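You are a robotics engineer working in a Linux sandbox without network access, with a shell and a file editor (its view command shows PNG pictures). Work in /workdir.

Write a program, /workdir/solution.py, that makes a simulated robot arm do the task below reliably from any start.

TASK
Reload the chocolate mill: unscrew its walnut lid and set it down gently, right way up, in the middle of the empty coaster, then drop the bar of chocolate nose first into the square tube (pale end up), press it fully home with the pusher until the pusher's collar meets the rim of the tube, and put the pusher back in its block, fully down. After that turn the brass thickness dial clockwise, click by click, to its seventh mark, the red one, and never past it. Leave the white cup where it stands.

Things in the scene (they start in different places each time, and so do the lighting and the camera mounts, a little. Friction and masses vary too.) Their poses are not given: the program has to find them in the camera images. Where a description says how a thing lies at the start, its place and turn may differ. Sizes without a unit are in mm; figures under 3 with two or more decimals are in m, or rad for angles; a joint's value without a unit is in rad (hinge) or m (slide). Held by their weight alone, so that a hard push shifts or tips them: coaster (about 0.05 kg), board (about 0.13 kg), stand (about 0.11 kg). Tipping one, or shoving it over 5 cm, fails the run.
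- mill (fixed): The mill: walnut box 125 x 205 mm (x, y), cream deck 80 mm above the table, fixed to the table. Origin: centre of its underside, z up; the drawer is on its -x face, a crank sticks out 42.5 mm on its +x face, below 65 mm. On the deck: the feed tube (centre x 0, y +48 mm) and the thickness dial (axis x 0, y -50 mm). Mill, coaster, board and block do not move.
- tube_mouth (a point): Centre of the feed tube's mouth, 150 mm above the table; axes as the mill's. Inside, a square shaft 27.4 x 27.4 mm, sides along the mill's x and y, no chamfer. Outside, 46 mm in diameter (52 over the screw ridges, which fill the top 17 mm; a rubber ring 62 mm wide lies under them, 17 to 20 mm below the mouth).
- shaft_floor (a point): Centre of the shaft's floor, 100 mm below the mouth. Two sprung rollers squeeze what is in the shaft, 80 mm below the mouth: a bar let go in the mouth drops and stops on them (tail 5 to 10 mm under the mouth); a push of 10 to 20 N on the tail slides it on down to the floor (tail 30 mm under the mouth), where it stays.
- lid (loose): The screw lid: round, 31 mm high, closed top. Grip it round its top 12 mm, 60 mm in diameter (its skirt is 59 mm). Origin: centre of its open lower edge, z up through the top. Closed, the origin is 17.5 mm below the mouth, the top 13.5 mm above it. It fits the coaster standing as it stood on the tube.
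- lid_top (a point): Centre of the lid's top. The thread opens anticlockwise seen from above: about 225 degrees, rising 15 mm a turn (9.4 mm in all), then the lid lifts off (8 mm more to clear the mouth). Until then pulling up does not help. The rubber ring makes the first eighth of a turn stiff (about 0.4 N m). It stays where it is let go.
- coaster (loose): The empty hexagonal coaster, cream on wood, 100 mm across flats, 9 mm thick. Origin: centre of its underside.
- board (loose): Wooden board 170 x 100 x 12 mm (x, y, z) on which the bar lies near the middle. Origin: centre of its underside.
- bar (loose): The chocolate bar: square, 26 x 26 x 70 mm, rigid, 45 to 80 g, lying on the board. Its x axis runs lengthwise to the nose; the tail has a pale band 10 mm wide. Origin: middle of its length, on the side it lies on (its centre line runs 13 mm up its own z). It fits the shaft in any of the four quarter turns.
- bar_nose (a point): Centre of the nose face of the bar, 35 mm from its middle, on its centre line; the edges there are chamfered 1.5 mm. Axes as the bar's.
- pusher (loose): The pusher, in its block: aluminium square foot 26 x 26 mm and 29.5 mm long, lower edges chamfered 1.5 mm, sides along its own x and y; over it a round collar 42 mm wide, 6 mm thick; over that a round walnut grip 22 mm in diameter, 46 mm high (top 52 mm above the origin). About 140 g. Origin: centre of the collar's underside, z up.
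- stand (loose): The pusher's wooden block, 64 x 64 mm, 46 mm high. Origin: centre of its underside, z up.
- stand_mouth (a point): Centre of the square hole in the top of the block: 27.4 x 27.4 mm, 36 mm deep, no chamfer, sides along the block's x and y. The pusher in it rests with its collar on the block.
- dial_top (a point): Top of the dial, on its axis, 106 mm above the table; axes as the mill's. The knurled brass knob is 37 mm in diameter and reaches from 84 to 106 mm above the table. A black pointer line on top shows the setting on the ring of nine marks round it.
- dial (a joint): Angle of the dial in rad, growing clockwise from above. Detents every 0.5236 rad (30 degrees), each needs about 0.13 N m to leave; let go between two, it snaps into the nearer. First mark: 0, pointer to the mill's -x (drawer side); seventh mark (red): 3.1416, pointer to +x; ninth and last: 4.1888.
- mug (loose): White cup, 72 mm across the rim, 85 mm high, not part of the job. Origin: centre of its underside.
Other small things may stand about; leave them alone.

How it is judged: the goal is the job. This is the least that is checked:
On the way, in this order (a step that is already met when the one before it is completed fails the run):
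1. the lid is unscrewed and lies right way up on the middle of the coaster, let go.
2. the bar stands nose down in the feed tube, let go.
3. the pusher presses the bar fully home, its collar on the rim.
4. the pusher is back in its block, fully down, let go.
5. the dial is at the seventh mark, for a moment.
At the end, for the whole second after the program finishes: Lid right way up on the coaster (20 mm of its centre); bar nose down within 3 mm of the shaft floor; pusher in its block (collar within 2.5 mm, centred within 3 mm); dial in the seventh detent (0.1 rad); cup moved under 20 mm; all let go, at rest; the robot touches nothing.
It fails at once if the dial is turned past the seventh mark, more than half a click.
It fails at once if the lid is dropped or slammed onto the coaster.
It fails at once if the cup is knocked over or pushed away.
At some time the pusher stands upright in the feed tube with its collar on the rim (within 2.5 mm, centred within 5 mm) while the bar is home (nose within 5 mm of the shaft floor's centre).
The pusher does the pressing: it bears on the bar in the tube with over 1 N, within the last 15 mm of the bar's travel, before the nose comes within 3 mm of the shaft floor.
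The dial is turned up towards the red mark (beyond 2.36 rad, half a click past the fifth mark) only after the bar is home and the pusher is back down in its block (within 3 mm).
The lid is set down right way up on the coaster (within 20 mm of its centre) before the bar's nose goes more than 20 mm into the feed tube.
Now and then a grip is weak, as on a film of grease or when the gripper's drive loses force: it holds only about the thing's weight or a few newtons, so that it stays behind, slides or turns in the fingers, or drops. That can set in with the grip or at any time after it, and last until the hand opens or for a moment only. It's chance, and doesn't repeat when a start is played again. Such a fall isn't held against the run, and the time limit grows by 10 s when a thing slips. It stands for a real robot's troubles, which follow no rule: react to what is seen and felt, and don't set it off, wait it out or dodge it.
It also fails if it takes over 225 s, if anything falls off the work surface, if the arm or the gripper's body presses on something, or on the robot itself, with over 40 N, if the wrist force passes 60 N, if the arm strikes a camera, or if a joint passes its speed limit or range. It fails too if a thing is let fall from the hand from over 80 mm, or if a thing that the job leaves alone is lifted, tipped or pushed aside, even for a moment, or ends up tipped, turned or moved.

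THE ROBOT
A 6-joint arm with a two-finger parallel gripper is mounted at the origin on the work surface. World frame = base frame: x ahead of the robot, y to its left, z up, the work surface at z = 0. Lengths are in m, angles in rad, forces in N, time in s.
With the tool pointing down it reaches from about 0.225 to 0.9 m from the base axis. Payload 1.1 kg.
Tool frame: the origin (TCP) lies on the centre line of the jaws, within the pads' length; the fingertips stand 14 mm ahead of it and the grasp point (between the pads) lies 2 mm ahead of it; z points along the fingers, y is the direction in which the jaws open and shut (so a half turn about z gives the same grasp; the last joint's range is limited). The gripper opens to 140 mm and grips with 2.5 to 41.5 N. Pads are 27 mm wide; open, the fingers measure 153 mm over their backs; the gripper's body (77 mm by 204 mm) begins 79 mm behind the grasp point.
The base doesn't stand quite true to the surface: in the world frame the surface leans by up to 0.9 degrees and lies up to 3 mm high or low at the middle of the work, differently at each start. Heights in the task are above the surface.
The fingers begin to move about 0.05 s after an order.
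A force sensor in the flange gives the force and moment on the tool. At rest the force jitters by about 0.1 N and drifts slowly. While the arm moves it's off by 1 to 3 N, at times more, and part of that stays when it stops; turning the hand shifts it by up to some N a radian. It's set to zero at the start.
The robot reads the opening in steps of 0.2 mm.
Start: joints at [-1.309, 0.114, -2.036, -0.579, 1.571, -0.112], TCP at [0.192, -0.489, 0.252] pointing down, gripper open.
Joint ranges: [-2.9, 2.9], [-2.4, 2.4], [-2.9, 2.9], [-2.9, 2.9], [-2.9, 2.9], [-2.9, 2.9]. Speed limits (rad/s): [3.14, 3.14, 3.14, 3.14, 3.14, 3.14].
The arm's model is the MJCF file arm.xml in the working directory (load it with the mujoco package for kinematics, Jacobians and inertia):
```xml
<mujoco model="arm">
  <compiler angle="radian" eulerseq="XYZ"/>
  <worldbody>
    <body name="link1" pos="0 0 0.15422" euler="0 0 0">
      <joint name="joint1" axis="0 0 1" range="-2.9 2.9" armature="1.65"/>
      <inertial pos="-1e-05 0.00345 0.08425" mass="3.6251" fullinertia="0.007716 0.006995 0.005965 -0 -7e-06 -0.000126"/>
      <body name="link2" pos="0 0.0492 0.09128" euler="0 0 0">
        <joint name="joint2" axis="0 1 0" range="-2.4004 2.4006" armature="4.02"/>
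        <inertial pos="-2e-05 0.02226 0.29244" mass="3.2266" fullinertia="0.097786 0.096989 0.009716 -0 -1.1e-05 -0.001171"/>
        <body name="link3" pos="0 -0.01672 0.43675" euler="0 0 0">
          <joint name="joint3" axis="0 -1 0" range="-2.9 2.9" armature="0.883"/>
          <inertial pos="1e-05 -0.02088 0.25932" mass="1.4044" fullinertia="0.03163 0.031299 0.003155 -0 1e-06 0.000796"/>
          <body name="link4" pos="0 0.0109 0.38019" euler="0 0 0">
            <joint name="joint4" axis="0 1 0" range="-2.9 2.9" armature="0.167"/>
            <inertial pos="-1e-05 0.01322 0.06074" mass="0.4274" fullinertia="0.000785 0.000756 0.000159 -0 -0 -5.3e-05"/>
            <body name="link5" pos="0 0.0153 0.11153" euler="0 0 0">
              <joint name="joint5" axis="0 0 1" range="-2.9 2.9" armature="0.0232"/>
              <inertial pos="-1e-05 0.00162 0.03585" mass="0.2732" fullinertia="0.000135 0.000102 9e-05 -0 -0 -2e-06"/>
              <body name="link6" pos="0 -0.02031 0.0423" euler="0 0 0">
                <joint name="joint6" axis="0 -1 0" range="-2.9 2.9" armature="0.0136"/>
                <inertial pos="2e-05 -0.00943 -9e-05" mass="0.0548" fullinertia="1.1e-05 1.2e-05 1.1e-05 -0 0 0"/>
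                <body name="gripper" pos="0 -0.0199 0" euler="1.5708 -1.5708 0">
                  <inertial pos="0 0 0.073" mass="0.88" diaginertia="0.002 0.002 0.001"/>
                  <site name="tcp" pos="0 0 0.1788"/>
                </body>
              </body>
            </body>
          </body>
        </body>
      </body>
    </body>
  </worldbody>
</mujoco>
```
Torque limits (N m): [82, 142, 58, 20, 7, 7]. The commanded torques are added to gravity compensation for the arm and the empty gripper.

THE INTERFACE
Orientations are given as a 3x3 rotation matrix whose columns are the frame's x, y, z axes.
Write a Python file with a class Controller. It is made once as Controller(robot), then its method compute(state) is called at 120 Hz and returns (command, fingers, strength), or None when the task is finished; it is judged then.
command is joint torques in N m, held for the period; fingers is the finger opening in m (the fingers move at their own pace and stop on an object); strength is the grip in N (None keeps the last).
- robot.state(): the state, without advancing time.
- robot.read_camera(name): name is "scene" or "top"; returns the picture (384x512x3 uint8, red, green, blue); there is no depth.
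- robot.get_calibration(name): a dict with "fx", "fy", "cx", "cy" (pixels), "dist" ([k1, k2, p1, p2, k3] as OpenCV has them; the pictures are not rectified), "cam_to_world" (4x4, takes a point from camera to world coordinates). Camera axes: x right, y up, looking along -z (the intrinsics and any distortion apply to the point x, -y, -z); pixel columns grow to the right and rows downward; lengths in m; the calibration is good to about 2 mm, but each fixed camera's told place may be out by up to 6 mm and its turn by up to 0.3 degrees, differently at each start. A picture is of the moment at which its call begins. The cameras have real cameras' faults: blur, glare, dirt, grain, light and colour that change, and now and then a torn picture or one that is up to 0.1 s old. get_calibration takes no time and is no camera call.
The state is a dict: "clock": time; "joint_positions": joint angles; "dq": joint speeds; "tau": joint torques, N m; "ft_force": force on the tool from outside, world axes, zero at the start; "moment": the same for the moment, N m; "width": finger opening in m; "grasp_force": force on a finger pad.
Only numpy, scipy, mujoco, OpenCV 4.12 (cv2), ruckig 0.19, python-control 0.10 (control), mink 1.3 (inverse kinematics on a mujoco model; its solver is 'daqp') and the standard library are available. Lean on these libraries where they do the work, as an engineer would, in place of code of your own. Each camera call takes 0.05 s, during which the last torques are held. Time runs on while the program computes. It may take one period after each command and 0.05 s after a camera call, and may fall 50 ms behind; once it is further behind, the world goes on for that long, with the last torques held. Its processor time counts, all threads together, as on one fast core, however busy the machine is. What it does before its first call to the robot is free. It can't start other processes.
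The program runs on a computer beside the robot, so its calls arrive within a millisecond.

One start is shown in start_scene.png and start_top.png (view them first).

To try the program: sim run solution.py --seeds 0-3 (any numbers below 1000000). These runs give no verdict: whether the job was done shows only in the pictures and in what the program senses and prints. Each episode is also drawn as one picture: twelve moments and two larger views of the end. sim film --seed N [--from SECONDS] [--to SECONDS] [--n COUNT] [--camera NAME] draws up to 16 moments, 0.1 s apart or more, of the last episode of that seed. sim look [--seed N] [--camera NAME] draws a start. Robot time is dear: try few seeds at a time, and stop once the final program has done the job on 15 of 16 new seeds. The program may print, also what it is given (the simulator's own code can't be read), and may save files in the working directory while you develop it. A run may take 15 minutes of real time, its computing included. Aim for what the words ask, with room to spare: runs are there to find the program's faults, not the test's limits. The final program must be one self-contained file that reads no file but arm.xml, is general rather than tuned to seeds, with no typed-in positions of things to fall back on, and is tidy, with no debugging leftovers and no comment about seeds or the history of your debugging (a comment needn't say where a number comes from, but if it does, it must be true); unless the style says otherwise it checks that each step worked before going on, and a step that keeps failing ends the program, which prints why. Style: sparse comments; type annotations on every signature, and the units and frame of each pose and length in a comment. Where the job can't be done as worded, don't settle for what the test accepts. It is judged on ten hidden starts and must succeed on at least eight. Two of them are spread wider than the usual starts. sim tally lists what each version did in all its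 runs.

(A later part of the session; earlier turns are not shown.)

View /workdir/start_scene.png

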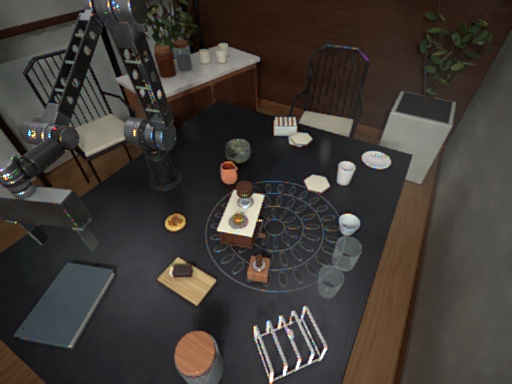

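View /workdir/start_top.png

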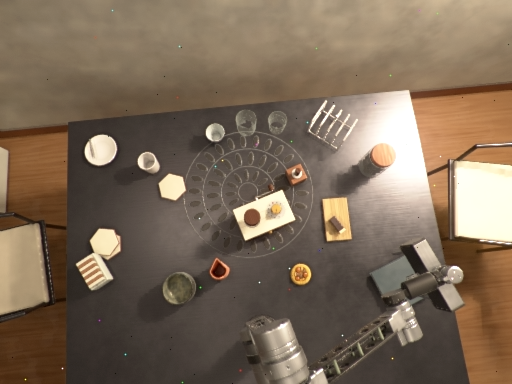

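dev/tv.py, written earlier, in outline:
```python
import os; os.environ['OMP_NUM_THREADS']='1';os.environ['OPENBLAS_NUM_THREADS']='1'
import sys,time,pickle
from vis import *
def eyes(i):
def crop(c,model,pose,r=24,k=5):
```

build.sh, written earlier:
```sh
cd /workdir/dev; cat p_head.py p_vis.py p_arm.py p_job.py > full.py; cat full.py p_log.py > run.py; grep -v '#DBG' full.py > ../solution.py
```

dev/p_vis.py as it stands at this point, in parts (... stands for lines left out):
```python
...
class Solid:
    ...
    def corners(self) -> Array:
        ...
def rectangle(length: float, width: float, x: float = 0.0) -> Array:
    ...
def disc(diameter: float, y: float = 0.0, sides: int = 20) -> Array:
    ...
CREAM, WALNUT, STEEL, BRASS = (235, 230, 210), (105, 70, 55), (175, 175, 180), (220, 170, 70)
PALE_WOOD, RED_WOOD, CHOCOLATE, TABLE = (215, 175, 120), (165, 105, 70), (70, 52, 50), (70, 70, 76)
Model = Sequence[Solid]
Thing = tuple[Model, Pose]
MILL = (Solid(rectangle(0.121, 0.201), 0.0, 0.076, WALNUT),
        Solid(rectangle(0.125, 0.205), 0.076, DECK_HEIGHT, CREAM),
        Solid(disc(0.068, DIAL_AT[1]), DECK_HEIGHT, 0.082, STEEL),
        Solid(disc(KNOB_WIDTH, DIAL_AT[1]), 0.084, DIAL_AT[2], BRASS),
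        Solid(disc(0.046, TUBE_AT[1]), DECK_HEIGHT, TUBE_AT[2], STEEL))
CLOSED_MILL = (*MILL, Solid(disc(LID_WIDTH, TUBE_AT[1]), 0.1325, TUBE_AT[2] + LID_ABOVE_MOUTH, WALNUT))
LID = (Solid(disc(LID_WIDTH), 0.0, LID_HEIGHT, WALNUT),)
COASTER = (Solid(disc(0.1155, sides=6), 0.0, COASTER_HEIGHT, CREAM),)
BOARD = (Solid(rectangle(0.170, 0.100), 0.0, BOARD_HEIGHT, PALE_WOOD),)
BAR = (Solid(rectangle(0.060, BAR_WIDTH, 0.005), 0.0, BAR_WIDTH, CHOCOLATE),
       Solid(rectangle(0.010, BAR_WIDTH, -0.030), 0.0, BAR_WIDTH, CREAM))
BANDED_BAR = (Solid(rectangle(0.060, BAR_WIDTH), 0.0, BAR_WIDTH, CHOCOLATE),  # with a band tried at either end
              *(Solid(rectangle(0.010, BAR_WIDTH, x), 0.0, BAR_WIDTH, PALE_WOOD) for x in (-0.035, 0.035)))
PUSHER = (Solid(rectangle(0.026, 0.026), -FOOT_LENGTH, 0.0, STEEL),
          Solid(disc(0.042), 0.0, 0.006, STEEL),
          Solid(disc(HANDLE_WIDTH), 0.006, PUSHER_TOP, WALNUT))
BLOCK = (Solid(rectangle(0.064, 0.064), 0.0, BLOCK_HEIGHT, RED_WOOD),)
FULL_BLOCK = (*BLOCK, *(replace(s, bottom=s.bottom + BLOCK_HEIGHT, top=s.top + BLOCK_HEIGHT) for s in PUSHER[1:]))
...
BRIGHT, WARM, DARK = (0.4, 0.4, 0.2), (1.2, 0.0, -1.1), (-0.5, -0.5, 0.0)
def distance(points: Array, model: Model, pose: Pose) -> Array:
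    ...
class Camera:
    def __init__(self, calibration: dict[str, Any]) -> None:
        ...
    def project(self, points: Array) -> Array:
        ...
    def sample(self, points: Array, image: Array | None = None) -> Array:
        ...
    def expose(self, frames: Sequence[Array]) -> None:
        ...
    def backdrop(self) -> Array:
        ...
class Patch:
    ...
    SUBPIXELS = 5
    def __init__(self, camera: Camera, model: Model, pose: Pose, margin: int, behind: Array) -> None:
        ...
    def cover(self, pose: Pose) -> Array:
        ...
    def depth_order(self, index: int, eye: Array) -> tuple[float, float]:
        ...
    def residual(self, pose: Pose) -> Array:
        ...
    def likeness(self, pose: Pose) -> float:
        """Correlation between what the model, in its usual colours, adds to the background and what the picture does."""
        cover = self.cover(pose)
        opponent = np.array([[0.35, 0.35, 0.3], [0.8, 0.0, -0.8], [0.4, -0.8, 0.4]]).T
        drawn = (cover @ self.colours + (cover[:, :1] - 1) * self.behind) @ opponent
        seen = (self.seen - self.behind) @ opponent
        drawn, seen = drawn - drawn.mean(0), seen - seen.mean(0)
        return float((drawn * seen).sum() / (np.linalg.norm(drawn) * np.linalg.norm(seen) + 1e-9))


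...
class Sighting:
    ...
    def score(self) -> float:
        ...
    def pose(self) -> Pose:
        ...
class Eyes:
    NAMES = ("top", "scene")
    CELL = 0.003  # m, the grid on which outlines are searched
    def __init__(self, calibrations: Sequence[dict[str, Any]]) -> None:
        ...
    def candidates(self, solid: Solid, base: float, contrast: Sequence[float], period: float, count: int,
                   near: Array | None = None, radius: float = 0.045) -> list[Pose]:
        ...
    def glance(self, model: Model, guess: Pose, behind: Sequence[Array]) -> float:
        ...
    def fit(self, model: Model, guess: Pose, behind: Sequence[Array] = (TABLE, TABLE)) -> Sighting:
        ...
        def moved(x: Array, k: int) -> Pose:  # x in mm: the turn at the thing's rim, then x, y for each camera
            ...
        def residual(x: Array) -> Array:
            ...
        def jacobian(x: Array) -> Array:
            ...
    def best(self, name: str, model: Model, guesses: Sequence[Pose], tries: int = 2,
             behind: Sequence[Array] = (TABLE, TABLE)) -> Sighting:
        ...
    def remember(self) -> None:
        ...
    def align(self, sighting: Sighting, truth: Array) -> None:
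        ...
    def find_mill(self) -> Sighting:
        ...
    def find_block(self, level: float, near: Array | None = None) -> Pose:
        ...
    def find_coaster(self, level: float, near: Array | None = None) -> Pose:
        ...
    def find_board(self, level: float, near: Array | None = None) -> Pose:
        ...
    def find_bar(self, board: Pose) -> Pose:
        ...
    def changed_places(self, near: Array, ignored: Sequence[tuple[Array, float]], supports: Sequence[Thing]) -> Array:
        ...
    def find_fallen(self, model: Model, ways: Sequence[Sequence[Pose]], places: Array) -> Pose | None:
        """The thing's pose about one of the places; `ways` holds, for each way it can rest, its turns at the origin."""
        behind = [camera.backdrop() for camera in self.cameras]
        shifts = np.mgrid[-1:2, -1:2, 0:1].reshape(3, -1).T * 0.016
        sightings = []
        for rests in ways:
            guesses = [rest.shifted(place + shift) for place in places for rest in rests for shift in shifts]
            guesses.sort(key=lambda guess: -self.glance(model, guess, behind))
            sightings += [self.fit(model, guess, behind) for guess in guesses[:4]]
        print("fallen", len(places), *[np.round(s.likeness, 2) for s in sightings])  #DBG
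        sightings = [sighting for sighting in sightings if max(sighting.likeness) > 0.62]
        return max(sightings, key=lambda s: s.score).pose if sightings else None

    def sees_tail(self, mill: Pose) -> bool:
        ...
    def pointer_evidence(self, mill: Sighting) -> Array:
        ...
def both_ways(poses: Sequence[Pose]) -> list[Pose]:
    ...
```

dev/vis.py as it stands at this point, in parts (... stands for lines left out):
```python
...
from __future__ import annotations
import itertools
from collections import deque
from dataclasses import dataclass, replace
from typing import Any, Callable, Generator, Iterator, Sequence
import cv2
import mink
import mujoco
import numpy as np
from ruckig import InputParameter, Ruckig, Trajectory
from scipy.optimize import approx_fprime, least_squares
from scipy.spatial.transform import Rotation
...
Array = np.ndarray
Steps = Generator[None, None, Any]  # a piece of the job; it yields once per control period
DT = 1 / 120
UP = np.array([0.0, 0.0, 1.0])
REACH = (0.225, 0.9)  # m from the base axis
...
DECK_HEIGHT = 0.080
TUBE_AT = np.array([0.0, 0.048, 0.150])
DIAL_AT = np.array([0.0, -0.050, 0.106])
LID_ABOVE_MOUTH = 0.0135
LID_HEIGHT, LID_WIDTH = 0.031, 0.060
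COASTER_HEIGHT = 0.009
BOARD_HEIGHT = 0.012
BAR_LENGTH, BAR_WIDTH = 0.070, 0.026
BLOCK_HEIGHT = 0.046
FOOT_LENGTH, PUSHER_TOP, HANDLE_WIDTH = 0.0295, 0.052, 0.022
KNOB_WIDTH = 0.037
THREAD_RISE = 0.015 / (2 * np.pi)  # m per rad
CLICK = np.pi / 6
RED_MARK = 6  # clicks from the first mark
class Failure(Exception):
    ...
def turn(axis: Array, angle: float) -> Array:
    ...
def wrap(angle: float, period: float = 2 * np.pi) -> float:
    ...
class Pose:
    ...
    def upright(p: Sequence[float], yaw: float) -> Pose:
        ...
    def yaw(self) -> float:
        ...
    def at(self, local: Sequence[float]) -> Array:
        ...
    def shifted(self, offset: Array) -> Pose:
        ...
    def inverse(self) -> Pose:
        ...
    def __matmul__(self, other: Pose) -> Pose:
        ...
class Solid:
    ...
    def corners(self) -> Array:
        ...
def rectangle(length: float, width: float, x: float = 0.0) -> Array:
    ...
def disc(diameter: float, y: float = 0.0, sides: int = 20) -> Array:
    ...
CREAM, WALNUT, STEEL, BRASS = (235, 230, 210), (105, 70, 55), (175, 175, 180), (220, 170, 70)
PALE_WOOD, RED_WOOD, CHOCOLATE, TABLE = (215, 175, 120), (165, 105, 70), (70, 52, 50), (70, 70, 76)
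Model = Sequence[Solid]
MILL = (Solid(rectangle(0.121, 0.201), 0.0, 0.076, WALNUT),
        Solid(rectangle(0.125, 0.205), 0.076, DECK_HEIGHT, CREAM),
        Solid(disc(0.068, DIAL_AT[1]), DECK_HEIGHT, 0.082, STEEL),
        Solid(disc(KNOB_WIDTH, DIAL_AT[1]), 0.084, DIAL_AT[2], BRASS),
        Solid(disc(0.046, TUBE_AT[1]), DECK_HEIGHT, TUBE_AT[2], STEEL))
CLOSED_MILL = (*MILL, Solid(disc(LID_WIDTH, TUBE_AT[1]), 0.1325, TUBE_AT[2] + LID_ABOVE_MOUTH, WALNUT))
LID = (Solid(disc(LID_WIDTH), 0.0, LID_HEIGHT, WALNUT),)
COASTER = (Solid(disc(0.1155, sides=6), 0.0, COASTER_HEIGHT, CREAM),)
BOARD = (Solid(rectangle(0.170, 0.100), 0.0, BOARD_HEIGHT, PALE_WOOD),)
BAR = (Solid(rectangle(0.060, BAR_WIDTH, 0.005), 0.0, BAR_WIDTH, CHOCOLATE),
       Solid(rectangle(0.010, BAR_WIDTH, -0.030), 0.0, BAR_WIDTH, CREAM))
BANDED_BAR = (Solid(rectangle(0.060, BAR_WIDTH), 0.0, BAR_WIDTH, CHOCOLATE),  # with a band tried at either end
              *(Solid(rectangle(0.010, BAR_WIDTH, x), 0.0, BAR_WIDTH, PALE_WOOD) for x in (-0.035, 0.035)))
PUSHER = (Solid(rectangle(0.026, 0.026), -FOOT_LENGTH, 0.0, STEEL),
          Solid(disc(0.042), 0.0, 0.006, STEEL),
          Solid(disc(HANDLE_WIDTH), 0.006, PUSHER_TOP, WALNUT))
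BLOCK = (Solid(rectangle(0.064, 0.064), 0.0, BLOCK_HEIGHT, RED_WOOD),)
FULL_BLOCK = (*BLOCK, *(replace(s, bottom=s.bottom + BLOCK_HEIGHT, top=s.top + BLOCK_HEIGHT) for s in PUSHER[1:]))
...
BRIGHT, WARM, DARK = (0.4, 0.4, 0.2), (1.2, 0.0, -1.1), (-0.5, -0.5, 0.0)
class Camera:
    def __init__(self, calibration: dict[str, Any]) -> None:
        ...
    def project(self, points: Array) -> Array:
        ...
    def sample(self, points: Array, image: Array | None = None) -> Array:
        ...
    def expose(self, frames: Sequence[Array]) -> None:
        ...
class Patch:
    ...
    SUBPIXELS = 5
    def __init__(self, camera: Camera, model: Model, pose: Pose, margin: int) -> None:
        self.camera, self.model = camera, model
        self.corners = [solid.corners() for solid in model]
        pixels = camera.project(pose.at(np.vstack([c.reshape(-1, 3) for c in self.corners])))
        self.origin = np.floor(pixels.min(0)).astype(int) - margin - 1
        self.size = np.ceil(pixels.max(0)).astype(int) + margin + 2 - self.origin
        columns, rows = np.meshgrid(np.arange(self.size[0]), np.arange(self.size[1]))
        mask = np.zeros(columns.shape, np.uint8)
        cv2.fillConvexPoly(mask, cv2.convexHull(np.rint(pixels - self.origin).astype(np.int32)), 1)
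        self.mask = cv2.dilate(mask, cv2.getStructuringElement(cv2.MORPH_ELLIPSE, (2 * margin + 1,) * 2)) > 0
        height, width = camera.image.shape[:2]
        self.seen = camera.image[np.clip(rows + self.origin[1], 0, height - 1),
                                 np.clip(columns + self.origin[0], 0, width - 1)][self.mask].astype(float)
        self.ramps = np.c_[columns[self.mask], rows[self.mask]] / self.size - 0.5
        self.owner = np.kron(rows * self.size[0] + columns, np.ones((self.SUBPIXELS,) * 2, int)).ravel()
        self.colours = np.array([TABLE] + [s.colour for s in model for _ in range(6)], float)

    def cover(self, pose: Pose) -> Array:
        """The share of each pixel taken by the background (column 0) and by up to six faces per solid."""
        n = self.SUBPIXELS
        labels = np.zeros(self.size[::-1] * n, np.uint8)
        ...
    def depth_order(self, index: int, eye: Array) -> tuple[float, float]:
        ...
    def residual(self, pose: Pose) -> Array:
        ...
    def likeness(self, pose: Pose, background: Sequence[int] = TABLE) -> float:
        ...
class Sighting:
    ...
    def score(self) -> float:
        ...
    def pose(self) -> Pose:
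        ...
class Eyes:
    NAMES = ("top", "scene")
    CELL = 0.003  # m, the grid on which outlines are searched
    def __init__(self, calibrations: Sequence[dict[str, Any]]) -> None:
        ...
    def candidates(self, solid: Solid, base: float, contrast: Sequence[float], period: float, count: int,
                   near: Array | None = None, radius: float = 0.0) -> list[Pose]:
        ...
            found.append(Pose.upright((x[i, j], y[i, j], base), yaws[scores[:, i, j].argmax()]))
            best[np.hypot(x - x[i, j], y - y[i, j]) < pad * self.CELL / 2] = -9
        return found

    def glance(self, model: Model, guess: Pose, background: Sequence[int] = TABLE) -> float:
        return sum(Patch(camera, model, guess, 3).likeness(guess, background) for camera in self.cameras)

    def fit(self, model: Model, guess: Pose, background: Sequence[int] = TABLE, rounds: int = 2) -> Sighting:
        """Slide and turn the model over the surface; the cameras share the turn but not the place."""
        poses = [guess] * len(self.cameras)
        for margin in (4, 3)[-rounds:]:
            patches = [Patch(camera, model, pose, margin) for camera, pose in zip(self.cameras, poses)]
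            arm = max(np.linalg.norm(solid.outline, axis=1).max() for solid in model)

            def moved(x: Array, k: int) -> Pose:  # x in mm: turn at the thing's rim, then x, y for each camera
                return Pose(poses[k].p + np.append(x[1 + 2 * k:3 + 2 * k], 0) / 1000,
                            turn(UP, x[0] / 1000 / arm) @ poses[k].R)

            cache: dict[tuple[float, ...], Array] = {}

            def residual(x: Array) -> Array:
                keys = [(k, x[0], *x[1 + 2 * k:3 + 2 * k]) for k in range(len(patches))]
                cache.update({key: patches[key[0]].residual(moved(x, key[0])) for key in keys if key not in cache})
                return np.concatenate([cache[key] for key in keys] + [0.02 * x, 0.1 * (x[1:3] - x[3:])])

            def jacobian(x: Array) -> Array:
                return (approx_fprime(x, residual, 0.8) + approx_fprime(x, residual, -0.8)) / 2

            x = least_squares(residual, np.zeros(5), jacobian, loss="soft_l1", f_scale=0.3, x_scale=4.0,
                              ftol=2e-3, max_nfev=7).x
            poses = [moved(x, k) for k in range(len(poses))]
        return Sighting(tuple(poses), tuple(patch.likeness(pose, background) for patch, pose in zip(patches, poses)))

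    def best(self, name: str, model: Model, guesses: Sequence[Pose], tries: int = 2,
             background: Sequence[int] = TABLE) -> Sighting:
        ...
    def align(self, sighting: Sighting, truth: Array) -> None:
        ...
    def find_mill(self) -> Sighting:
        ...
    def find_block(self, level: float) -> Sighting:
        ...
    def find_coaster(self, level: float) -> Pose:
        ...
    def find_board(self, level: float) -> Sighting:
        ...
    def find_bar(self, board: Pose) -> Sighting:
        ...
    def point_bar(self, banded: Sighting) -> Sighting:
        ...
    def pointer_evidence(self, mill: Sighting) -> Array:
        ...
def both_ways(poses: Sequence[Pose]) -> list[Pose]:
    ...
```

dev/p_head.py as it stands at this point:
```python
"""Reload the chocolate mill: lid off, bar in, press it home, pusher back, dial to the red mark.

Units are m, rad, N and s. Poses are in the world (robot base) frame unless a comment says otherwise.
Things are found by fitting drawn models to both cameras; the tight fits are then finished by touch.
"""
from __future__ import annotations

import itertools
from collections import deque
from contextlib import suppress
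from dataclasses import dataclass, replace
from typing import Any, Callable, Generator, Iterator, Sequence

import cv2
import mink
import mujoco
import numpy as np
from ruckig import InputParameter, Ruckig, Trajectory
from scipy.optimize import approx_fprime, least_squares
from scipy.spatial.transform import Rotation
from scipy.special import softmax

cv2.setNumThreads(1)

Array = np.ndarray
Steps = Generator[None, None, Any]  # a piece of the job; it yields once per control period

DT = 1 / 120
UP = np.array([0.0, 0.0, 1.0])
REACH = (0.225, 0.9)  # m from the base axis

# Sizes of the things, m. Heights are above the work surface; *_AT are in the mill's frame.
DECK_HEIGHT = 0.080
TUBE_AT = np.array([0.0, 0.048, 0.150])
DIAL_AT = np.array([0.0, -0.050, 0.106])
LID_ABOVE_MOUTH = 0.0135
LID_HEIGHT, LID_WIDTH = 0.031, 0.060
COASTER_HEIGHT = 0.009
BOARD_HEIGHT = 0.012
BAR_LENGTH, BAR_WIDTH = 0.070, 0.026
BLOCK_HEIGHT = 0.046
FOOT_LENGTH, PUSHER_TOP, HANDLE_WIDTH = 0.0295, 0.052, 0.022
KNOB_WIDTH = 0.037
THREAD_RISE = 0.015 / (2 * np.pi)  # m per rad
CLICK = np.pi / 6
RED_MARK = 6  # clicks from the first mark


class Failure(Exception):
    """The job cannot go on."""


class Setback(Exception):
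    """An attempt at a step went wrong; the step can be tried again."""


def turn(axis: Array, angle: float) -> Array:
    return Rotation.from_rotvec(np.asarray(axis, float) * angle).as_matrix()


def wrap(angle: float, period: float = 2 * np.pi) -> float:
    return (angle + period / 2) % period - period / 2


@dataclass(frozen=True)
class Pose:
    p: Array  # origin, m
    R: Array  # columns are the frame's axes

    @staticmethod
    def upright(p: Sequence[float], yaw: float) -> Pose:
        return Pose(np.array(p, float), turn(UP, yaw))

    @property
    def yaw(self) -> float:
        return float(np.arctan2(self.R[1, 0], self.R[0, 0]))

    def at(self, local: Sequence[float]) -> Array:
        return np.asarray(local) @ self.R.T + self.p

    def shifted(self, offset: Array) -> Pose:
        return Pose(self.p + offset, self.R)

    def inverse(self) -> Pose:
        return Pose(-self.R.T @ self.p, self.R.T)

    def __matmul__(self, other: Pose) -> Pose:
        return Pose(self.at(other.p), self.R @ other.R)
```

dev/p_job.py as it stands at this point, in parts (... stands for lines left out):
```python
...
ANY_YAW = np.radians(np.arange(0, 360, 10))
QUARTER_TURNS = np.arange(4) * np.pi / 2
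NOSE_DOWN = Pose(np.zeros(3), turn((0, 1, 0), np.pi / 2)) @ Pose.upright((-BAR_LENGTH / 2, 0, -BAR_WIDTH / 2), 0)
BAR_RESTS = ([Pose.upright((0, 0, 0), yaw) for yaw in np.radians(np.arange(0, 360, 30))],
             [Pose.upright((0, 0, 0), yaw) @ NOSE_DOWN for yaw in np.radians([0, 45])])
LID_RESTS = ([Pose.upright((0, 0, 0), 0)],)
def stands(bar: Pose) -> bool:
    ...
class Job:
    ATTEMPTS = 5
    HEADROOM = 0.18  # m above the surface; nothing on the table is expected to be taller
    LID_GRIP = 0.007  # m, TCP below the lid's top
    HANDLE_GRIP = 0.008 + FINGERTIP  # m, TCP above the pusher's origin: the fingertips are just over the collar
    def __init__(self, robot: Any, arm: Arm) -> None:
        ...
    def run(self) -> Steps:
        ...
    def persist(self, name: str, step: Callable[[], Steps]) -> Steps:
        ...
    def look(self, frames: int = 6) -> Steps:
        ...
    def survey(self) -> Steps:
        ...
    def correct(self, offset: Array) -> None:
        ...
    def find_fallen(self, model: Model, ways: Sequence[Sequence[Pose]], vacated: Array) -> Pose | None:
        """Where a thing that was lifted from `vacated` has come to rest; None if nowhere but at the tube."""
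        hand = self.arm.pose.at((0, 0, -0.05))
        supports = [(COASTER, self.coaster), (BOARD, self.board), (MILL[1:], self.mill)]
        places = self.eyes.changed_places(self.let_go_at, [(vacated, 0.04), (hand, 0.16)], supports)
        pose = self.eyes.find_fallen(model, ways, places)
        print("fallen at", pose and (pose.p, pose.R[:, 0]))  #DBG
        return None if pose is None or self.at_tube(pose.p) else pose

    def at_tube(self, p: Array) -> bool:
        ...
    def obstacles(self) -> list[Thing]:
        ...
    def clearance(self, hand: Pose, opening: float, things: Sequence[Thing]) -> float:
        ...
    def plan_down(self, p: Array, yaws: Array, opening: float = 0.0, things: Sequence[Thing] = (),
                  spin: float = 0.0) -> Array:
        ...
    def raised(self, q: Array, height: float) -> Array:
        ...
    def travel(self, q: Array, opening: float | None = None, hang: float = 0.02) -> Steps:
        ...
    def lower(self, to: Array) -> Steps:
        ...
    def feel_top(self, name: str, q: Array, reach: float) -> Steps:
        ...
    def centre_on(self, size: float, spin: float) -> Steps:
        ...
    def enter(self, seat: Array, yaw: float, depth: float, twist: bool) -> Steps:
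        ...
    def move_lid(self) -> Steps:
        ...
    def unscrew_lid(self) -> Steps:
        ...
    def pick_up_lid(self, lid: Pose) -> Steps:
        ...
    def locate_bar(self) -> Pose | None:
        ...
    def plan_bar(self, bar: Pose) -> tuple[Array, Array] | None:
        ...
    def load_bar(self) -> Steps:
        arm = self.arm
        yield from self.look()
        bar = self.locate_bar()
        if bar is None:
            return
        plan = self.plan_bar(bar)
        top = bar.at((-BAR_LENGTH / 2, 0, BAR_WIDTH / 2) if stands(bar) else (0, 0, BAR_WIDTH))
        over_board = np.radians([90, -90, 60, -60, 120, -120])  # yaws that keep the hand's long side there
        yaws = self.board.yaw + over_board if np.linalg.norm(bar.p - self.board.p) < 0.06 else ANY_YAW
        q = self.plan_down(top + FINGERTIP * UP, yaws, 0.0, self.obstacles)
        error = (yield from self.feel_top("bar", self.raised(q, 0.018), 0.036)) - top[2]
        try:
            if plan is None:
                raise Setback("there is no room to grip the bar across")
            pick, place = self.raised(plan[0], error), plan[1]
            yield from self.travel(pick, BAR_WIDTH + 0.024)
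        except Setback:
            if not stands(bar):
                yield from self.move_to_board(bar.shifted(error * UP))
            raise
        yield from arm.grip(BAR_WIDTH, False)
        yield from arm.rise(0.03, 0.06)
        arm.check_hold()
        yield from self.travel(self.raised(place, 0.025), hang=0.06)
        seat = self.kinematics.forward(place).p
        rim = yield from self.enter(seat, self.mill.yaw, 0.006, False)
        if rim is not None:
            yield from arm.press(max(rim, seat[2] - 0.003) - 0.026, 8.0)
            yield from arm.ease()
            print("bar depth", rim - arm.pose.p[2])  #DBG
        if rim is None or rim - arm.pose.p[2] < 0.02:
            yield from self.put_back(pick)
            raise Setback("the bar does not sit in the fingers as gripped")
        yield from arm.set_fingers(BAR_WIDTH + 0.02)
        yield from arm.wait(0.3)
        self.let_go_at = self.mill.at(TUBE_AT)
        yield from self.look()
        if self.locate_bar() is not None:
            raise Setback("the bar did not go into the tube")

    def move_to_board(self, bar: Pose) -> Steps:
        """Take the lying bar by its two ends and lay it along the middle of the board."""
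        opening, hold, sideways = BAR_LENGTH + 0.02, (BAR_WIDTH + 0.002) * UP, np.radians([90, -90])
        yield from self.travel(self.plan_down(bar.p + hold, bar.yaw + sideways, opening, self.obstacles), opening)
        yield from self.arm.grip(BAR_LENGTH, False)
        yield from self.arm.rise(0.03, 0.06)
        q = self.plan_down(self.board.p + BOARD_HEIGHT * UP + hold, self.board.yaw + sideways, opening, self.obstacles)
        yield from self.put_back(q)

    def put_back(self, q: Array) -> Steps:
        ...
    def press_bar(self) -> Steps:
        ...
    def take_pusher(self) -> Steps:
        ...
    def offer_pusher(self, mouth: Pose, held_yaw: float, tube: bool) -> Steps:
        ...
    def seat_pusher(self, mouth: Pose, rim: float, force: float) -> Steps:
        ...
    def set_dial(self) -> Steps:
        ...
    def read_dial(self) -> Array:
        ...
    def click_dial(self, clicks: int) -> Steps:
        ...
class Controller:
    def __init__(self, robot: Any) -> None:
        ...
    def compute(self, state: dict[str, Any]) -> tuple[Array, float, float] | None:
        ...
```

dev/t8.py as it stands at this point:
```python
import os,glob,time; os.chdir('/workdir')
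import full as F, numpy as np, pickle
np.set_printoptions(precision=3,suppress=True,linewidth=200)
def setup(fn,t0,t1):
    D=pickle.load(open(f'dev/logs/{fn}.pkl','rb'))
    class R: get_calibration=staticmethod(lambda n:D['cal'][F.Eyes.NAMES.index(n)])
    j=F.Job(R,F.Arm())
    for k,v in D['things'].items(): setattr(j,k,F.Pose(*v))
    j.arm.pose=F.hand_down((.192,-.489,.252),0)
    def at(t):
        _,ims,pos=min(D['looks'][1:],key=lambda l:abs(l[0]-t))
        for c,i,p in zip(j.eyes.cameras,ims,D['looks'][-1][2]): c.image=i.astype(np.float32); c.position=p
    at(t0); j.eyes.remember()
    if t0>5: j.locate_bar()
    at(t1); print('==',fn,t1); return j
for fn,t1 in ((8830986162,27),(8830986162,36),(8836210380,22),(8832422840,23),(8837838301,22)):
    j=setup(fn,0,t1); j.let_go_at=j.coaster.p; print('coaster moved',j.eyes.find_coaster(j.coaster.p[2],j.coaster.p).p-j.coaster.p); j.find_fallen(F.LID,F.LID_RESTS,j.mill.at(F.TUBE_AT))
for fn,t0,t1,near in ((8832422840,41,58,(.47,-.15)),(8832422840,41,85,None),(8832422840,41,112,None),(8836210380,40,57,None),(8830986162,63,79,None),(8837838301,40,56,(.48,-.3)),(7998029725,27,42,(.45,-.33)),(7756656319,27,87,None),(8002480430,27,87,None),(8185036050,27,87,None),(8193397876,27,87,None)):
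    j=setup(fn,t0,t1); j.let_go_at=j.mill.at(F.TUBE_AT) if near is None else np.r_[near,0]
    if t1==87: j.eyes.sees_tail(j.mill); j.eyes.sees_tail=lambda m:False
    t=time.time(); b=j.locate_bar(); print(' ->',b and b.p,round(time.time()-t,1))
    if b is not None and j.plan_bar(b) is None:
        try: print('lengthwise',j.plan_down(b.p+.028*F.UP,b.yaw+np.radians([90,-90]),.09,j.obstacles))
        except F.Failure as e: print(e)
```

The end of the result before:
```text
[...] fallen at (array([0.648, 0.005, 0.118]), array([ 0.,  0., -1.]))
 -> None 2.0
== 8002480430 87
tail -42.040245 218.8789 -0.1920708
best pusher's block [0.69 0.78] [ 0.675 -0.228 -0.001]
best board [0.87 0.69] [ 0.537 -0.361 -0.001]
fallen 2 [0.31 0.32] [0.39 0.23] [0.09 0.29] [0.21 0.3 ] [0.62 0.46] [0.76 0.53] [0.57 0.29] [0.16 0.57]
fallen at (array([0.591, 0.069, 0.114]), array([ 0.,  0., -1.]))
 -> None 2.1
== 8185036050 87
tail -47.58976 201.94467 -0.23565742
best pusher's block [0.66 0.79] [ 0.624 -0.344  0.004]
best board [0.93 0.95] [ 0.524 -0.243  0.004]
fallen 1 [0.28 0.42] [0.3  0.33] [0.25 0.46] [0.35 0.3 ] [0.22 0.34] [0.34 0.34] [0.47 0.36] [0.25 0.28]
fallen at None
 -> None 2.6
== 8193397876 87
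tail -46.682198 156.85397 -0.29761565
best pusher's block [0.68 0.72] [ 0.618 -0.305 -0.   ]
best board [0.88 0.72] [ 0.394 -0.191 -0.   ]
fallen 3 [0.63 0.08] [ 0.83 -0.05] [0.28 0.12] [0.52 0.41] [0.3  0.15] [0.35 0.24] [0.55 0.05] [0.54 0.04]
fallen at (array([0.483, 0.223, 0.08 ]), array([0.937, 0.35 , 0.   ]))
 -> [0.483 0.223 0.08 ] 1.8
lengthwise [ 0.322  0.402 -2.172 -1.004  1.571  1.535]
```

```bash
cd /workdir/dev; python3 - <<'E'
s=open('p_vis.py').read()
s=s.replace('''            sightings += [self.fit(model, guess, behind) for guess in guesses[:4]]
''','''            climbed = [self.climb(model, guess, behind) for guess in guesses[:6]]
            if climbed:
                sightings.append(self.fit(model, max(climbed, key=lambda g: self.glance(model, g, behind)), behind))
''')
s=s.replace('''    def fit(self, model''','''    def climb(self, model: Model, guess: Pose, behind: Sequence[Array]) -> Pose:
        """Improve a rough guess by its likeness alone."""
        def moved(x: Array) -> Pose:
            return Pose(guess.p + np.append(x[:2], 0) * 0.01, turn(UP, 0.3 * x[2]) @ guess.R)

        options = {"initial_simplex": np.vstack([np.zeros(3), np.eye(3)]), "maxfev": 60}
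        return moved(minimize(lambda x: -self.glance(model, moved(x), behind), np.zeros(3), method="Nelder-Mead",
                              options=options).x)

    def fit(self, model''')
open('p_vis.py','w').write(s)
s=open('p_head.py').read().replace("least_squares","least_squares, minimize");open('p_head.py','w').write(s)
s=open('p_job.py').read()
s=s.replace('''        hand = self.arm.pose.at((0, 0, -0.05))
''','''        ignored = [(vacated, 0.04), (self.mill.at(TUBE_AT), 0.025), (self.arm.pose.at((0, 0, -0.05)), 0.16)]
''').replace("[(vacated, 0.04), (hand, 0.16)], supports","ignored, supports")
open('p_job.py','w').write(s)
s=open('t8.py').read()
s=s.replace("def setup","from tv import crop\nimport cv2\nrows=[]\ndef setup").replace("    if b is not None and j.plan_bar","    if b is not None: rows.append(np.vstack([crop(c,F.BAR,b,20) for c in j.eyes.cameras]))\n    if b is not None and j.plan_bar")+"cv2.imwrite('dev/z0.png',np.hstack(rows)[...,::-1])\n"
open('t8.py','w').write(s)
E
sh build.sh; python3 t8.py | grep -v "^vote\|^best\|^tail"
```

View /workdir/dev/z0.png

```text
== 8830986162 27
coaster moved [-0.  0.  0.]
fallen 2 [-0.24  0.87]
fallen at (array([ 0.42 ,  0.436, -0.004]), array([0.997, 0.084, 0.   ]))
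== 8830986162 36
coaster moved [-0.  0.  0.]
fallen 4 [-0.17  0.86]
fallen at (array([ 0.42 ,  0.436, -0.004]), array([ 0.992, -0.128,  0.   ]))
== 8836210380 22
coaster moved [-0.001  0.     0.   ]
fallen 4 [0.76 0.8 ]
fallen at (array([0.525, 0.29 , 0.002]), array([0.975, 0.22 , 0.   ]))
== 8832422840 23
coaster moved [-0.001  0.015  0.   ]
fallen 4 [0.44 0.71]
fallen at (array([ 0.54 ,  0.289, -0.001]), array([ 0.332, -0.943,  0.   ]))
== 8837838301 22
coaster moved [0.    0.002 0.   ]
fallen 4 [0.7  0.43]
fallen at (array([0.609, 0.255, 0.001]), array([0.94 , 0.341, 0.   ]))
== 8832422840 58
fallen 4 [0.84 0.81] [0.52 0.7 ]
fallen at (array([ 0.493, -0.026,  0.079]), array([0.898, 0.439, 0.   ]))
 -> [ 0.493 -0.026  0.079] 2.8
lengthwise [-0.172  0.346 -2.276 -1.052  1.571  0.944]
== 8832422840 85
fallen 4 [0.55 0.66] [0.42 0.17]
fallen at (array([ 0.369, -0.002, -0.001]), array([-0.903, -0.43 ,  0.   ]))
 -> [ 0.369 -0.002 -0.001] 3.0
plan 1.794 [-0.14   0.539 -2.599 -1.567  1.571  2.557] [-0.482  0.64  -1.62   0.882  2.615 -0.   ] 0.017 0.0 0.201
== 8832422840 112
 -> None 0.0
== 8836210380 57
fallen 4 [0.73 0.73] [0.76 0.93]
fallen at (array([ 0.543, -0.006,  0.117]), array([ 0., -0., -1.]))
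 -> [ 0.543 -0.006  0.117] 2.8
plan 0.702 [-0.12   0.38  -2.088 -0.897  1.571 -0.006] [-0.018  0.16  -2.137 -0.727  1.571 -0.121] 0.013 1.571 0.332
== 8830986162 79
fallen 3 [0.54 0.91] [0.6  0.18]
fallen at (array([ 0.46 ,  0.031, -0.004]), array([-0.367,  0.93 ,  0.   ]))
 -> [ 0.46   0.031 -0.004] 2.8
lengthwise [-0.061  0.555 -2.393 -1.378  1.571 -0.437]
== 8837838301 56
fallen 4 [0.76 0.67] [0.29 0.52]
fallen at (array([ 0.5  , -0.358,  0.001]), array([-0.868,  0.497,  0.   ]))
 -> [ 0.5   -0.358  0.001] 3.2
lengthwise [-0.717  0.688 -1.958 -1.075  1.571  1.374]
== 7998029725 42
fallen 0
fallen at None
 -> [ 0.459 -0.333  0.012] 0.8
plan 0.893 [-0.871  0.685 -2.26  -1.565  1.865 -0.982] [ 0.288  0.761 -1.236  0.554  0.661 -0.487] 0.148 0.349 0.21
== 7756656319 87
fallen 2 [0.38 0.02] [ 0.43 -0.17]
fallen at None
 -> None 2.5
== 8002480430 87
fallen 1 [0.38 0.22] [0.18 0.3 ]
fallen at None
 -> None 2.7
== 8185036050 87
fallen 0
fallen at None
 -> None 0.6
== 8193397876 87
fallen 2 [0.37 0.23] [ 0.51 -0.06]
fallen at None
 -> None 2.2
```

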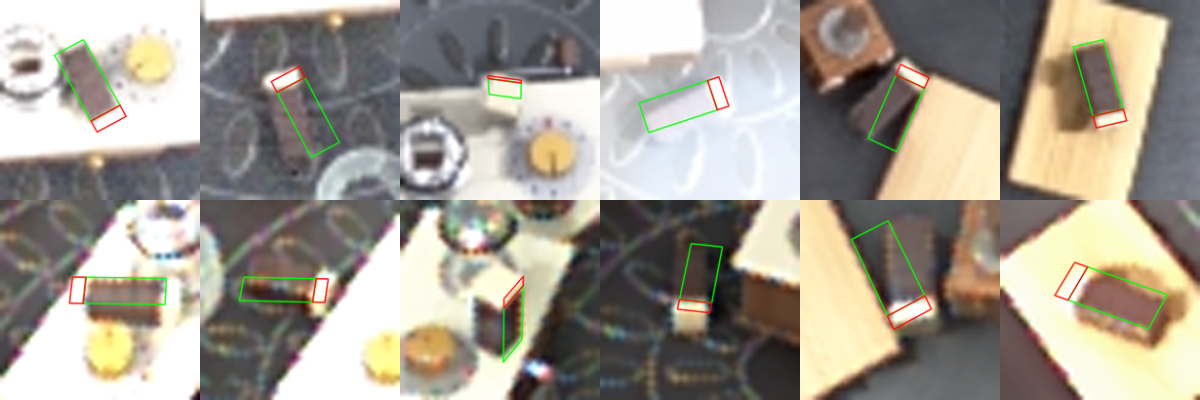

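```bash
cd /workdir/dev; python3 - <<'E'
s=open('p_vis.py').read()
s=s.replace('''        drawn, seen = drawn - drawn.mean(0)''','''        if self.against_picture:  # any clear change counts alike, so that a dark thing on the dark table has an outline
            drawn, seen = np.tanh(drawn / 25), np.tanh(seen / 25)
        drawn, seen = drawn - drawn.mean(0)''').replace('''        self.ramps =''','''        self.against_picture = np.ndim(behind) == 3
        self.ramps =''')
open('p_vis.py','w').write(s)
s=open('p_job.py').read()
s=s.replace('''        plan = self.plan_bar(bar)
''','''        on_deck = bar.p[2] > self.mill.p[2] + DECK_HEIGHT / 2  # where the pale band does not show
        plan = None if on_deck and not stands(bar) else self.plan_bar(bar)
''').replace("BAR_LENGTH + 0.02, (BAR","BAR_LENGTH + 0.028, (BAR").replace("there is no room to grip the bar across","the bar cannot be taken to the tube from where it is")
open('p_job.py','w').write(s)
E
sh build.sh; python3 t8.py | grep  "^==\|^fallen"
```

View /workdir/dev/z0.png

```text
== 8830986162 27
fallen 2 [0.02 0.87]
fallen at (array([ 0.42 ,  0.436, -0.004]), array([ 0.924, -0.383,  0.   ]))
== 8830986162 36
fallen 4 [0.12 0.85]
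fallen at (array([ 0.42 ,  0.436, -0.004]), array([0.879, 0.477, 0.   ]))
== 8836210380 22
fallen 4 [0.71 0.85]
fallen at (array([0.525, 0.291, 0.002]), array([0.99, 0.14, 0.  ]))
== 8832422840 23
fallen 4 [0.19 0.59]
fallen at None
== 8837838301 22
fallen 4 [0.47 0.23]
fallen at None
== 8832422840 58
fallen 4 [0.65 0.59] [0.52 0.58]
fallen at (array([ 0.502, -0.022,  0.079]), array([-0.935, -0.354,  0.   ]))
== 8832422840 85
fallen 4 [0.45 0.51] [0.46 0.23]
fallen at None
== 8832422840 112
== 8836210380 57
fallen 4 [0.62 0.34] [0.67 0.69]
fallen at (array([ 0.544, -0.005,  0.117]), array([ 0., -0., -1.]))
== 8830986162 79
fallen 3 [0.22 0.78] [0.5 0.1]
fallen at (array([ 0.455,  0.028, -0.004]), array([-0.424,  0.905,  0.   ]))
== 8837838301 56
fallen 4 [0.53 0.37] [0.36 0.15]
fallen at None
Traceback (most recent call last):
  File "/workdir/dev/t8.py", line 24, in <module>
    t=time.time(); b=j.locate_bar(); print(' ->',b and b.p,round(time.time()-t,1))
                     ~~~~~~~~~~~~^^
  File "/workdir/dev/full.py", line 1036, in locate_bar
    return self.eyes.find_bar(self.board)
           ~~~~~~~~~~~~~~~~~~^^^^^^^^^^^^
  File "/workdir/dev/full.py", line 397, in find_bar
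    banded = self.best("bar", BANDED_BAR, guesses, 1, (PALE_WOOD, PALE_WOOD))
  File "/workdir/dev/full.py", line 359, in best
    raise Setback(f"cannot see the {name}")
full.Setback: cannot see the bar
```

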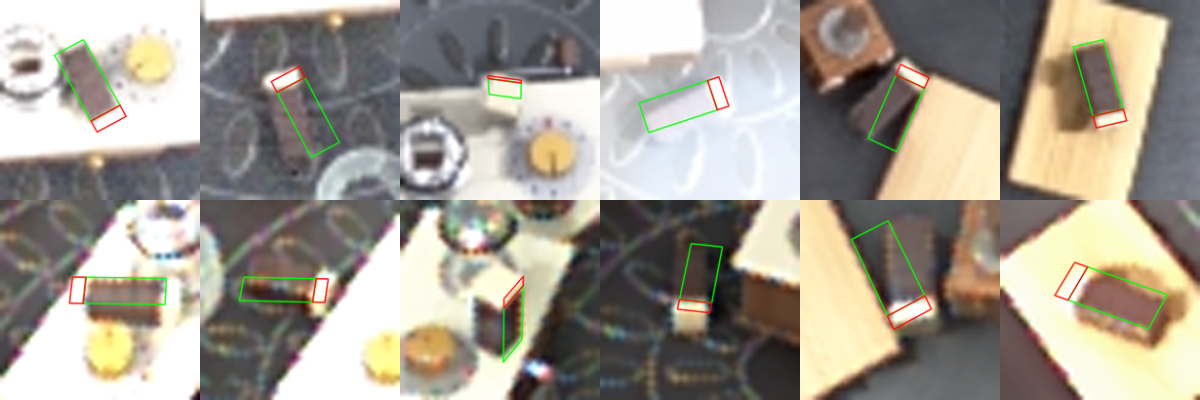

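```bash
cd /workdir/dev; python3 - <<'E'
s=open('p_vis.py').read()
s=s.replace('''        if self.against_picture:  # any clear change counts alike, so that a dark thing on the dark table has an outline
            drawn, seen = np.tanh(drawn / 25), np.tanh(seen / 25)
''','').replace('''        self.against_picture = np.ndim(behind) == 3
''','')
s=s.replace('''for s in model for _ in range(6)], float)
''','''for s in model for _ in range(6)], float)
        if np.ndim(behind) == 3:  # match the exposure, going by the table round about
            column, row = np.clip(self.origin + self.size // 2, 45, (width - 45, height - 45))
            table = np.percentile(behind[row - 45:row + 45:6, column - 45:column + 45:6], 35, axis=(0, 1))
            self.colours = np.minimum(self.colours * np.clip(table / TABLE, 0.6, 3.0), 255)
''')
open('p_vis.py','w').write(s)
E
sh build.sh; python3 t8.py | grep  "^==\|^fallen"
```

View /workdir/dev/z0.png

```text
== 8830986162 27
fallen 2 [0.75 0.75]
fallen at (array([ 0.424,  0.435, -0.004]), array([0.999, 0.04 , 0.   ]))
== 8830986162 36
fallen 4 [0.78 0.77]
fallen at (array([ 0.424,  0.435, -0.004]), array([0.97 , 0.243, 0.   ]))
== 8836210380 22
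fallen 4 [0.75 0.66]
fallen at (array([0.526, 0.289, 0.002]), array([0.99 , 0.141, 0.   ]))
== 8832422840 23
fallen 4 [0.65 0.73]
fallen at (array([ 0.543,  0.291, -0.001]), array([0.953, 0.304, 0.   ]))
== 8837838301 22
fallen 4 [0.75 0.53]
fallen at (array([0.609, 0.255, 0.001]), array([0.97 , 0.245, 0.   ]))
== 8832422840 58
fallen 4 [0.86 0.8 ] [0.34 0.72]
fallen at (array([ 0.493, -0.026,  0.079]), array([0.925, 0.38 , 0.   ]))
== 8832422840 85
fallen 4 [0.72 0.73] [0.47 0.21]
fallen at (array([ 0.366,  0.011, -0.001]), array([-0.982, -0.19 ,  0.   ]))
== 8832422840 112
== 8836210380 57
fallen 4 [0.71 0.74] [0.79 0.87]
fallen at (array([ 0.544, -0.005,  0.117]), array([ 0., -0., -1.]))
== 8830986162 79
fallen 3 [0.25 0.89] [0.41 0.23]
fallen at (array([ 0.455,  0.028, -0.004]), array([-0.412,  0.911,  0.   ]))
== 8837838301 56
fallen 4 [0.77 0.64] [0.35 0.37]
fallen at (array([ 0.5  , -0.358,  0.001]), array([-0.864,  0.503,  0.   ]))
== 7998029725 42
fallen 0
fallen at None
== 7756656319 87
fallen 2 [0.48 0.35] [0.4 0.4]
fallen at None
== 8002480430 87
fallen 1 [0.15 0.34] [0.22 0.3 ]
fallen at None
== 8185036050 87
fallen 0
fallen at None
== 8193397876 87
fallen 2 [0.55 0.55] [0.46 0.23]
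fallen at None
```

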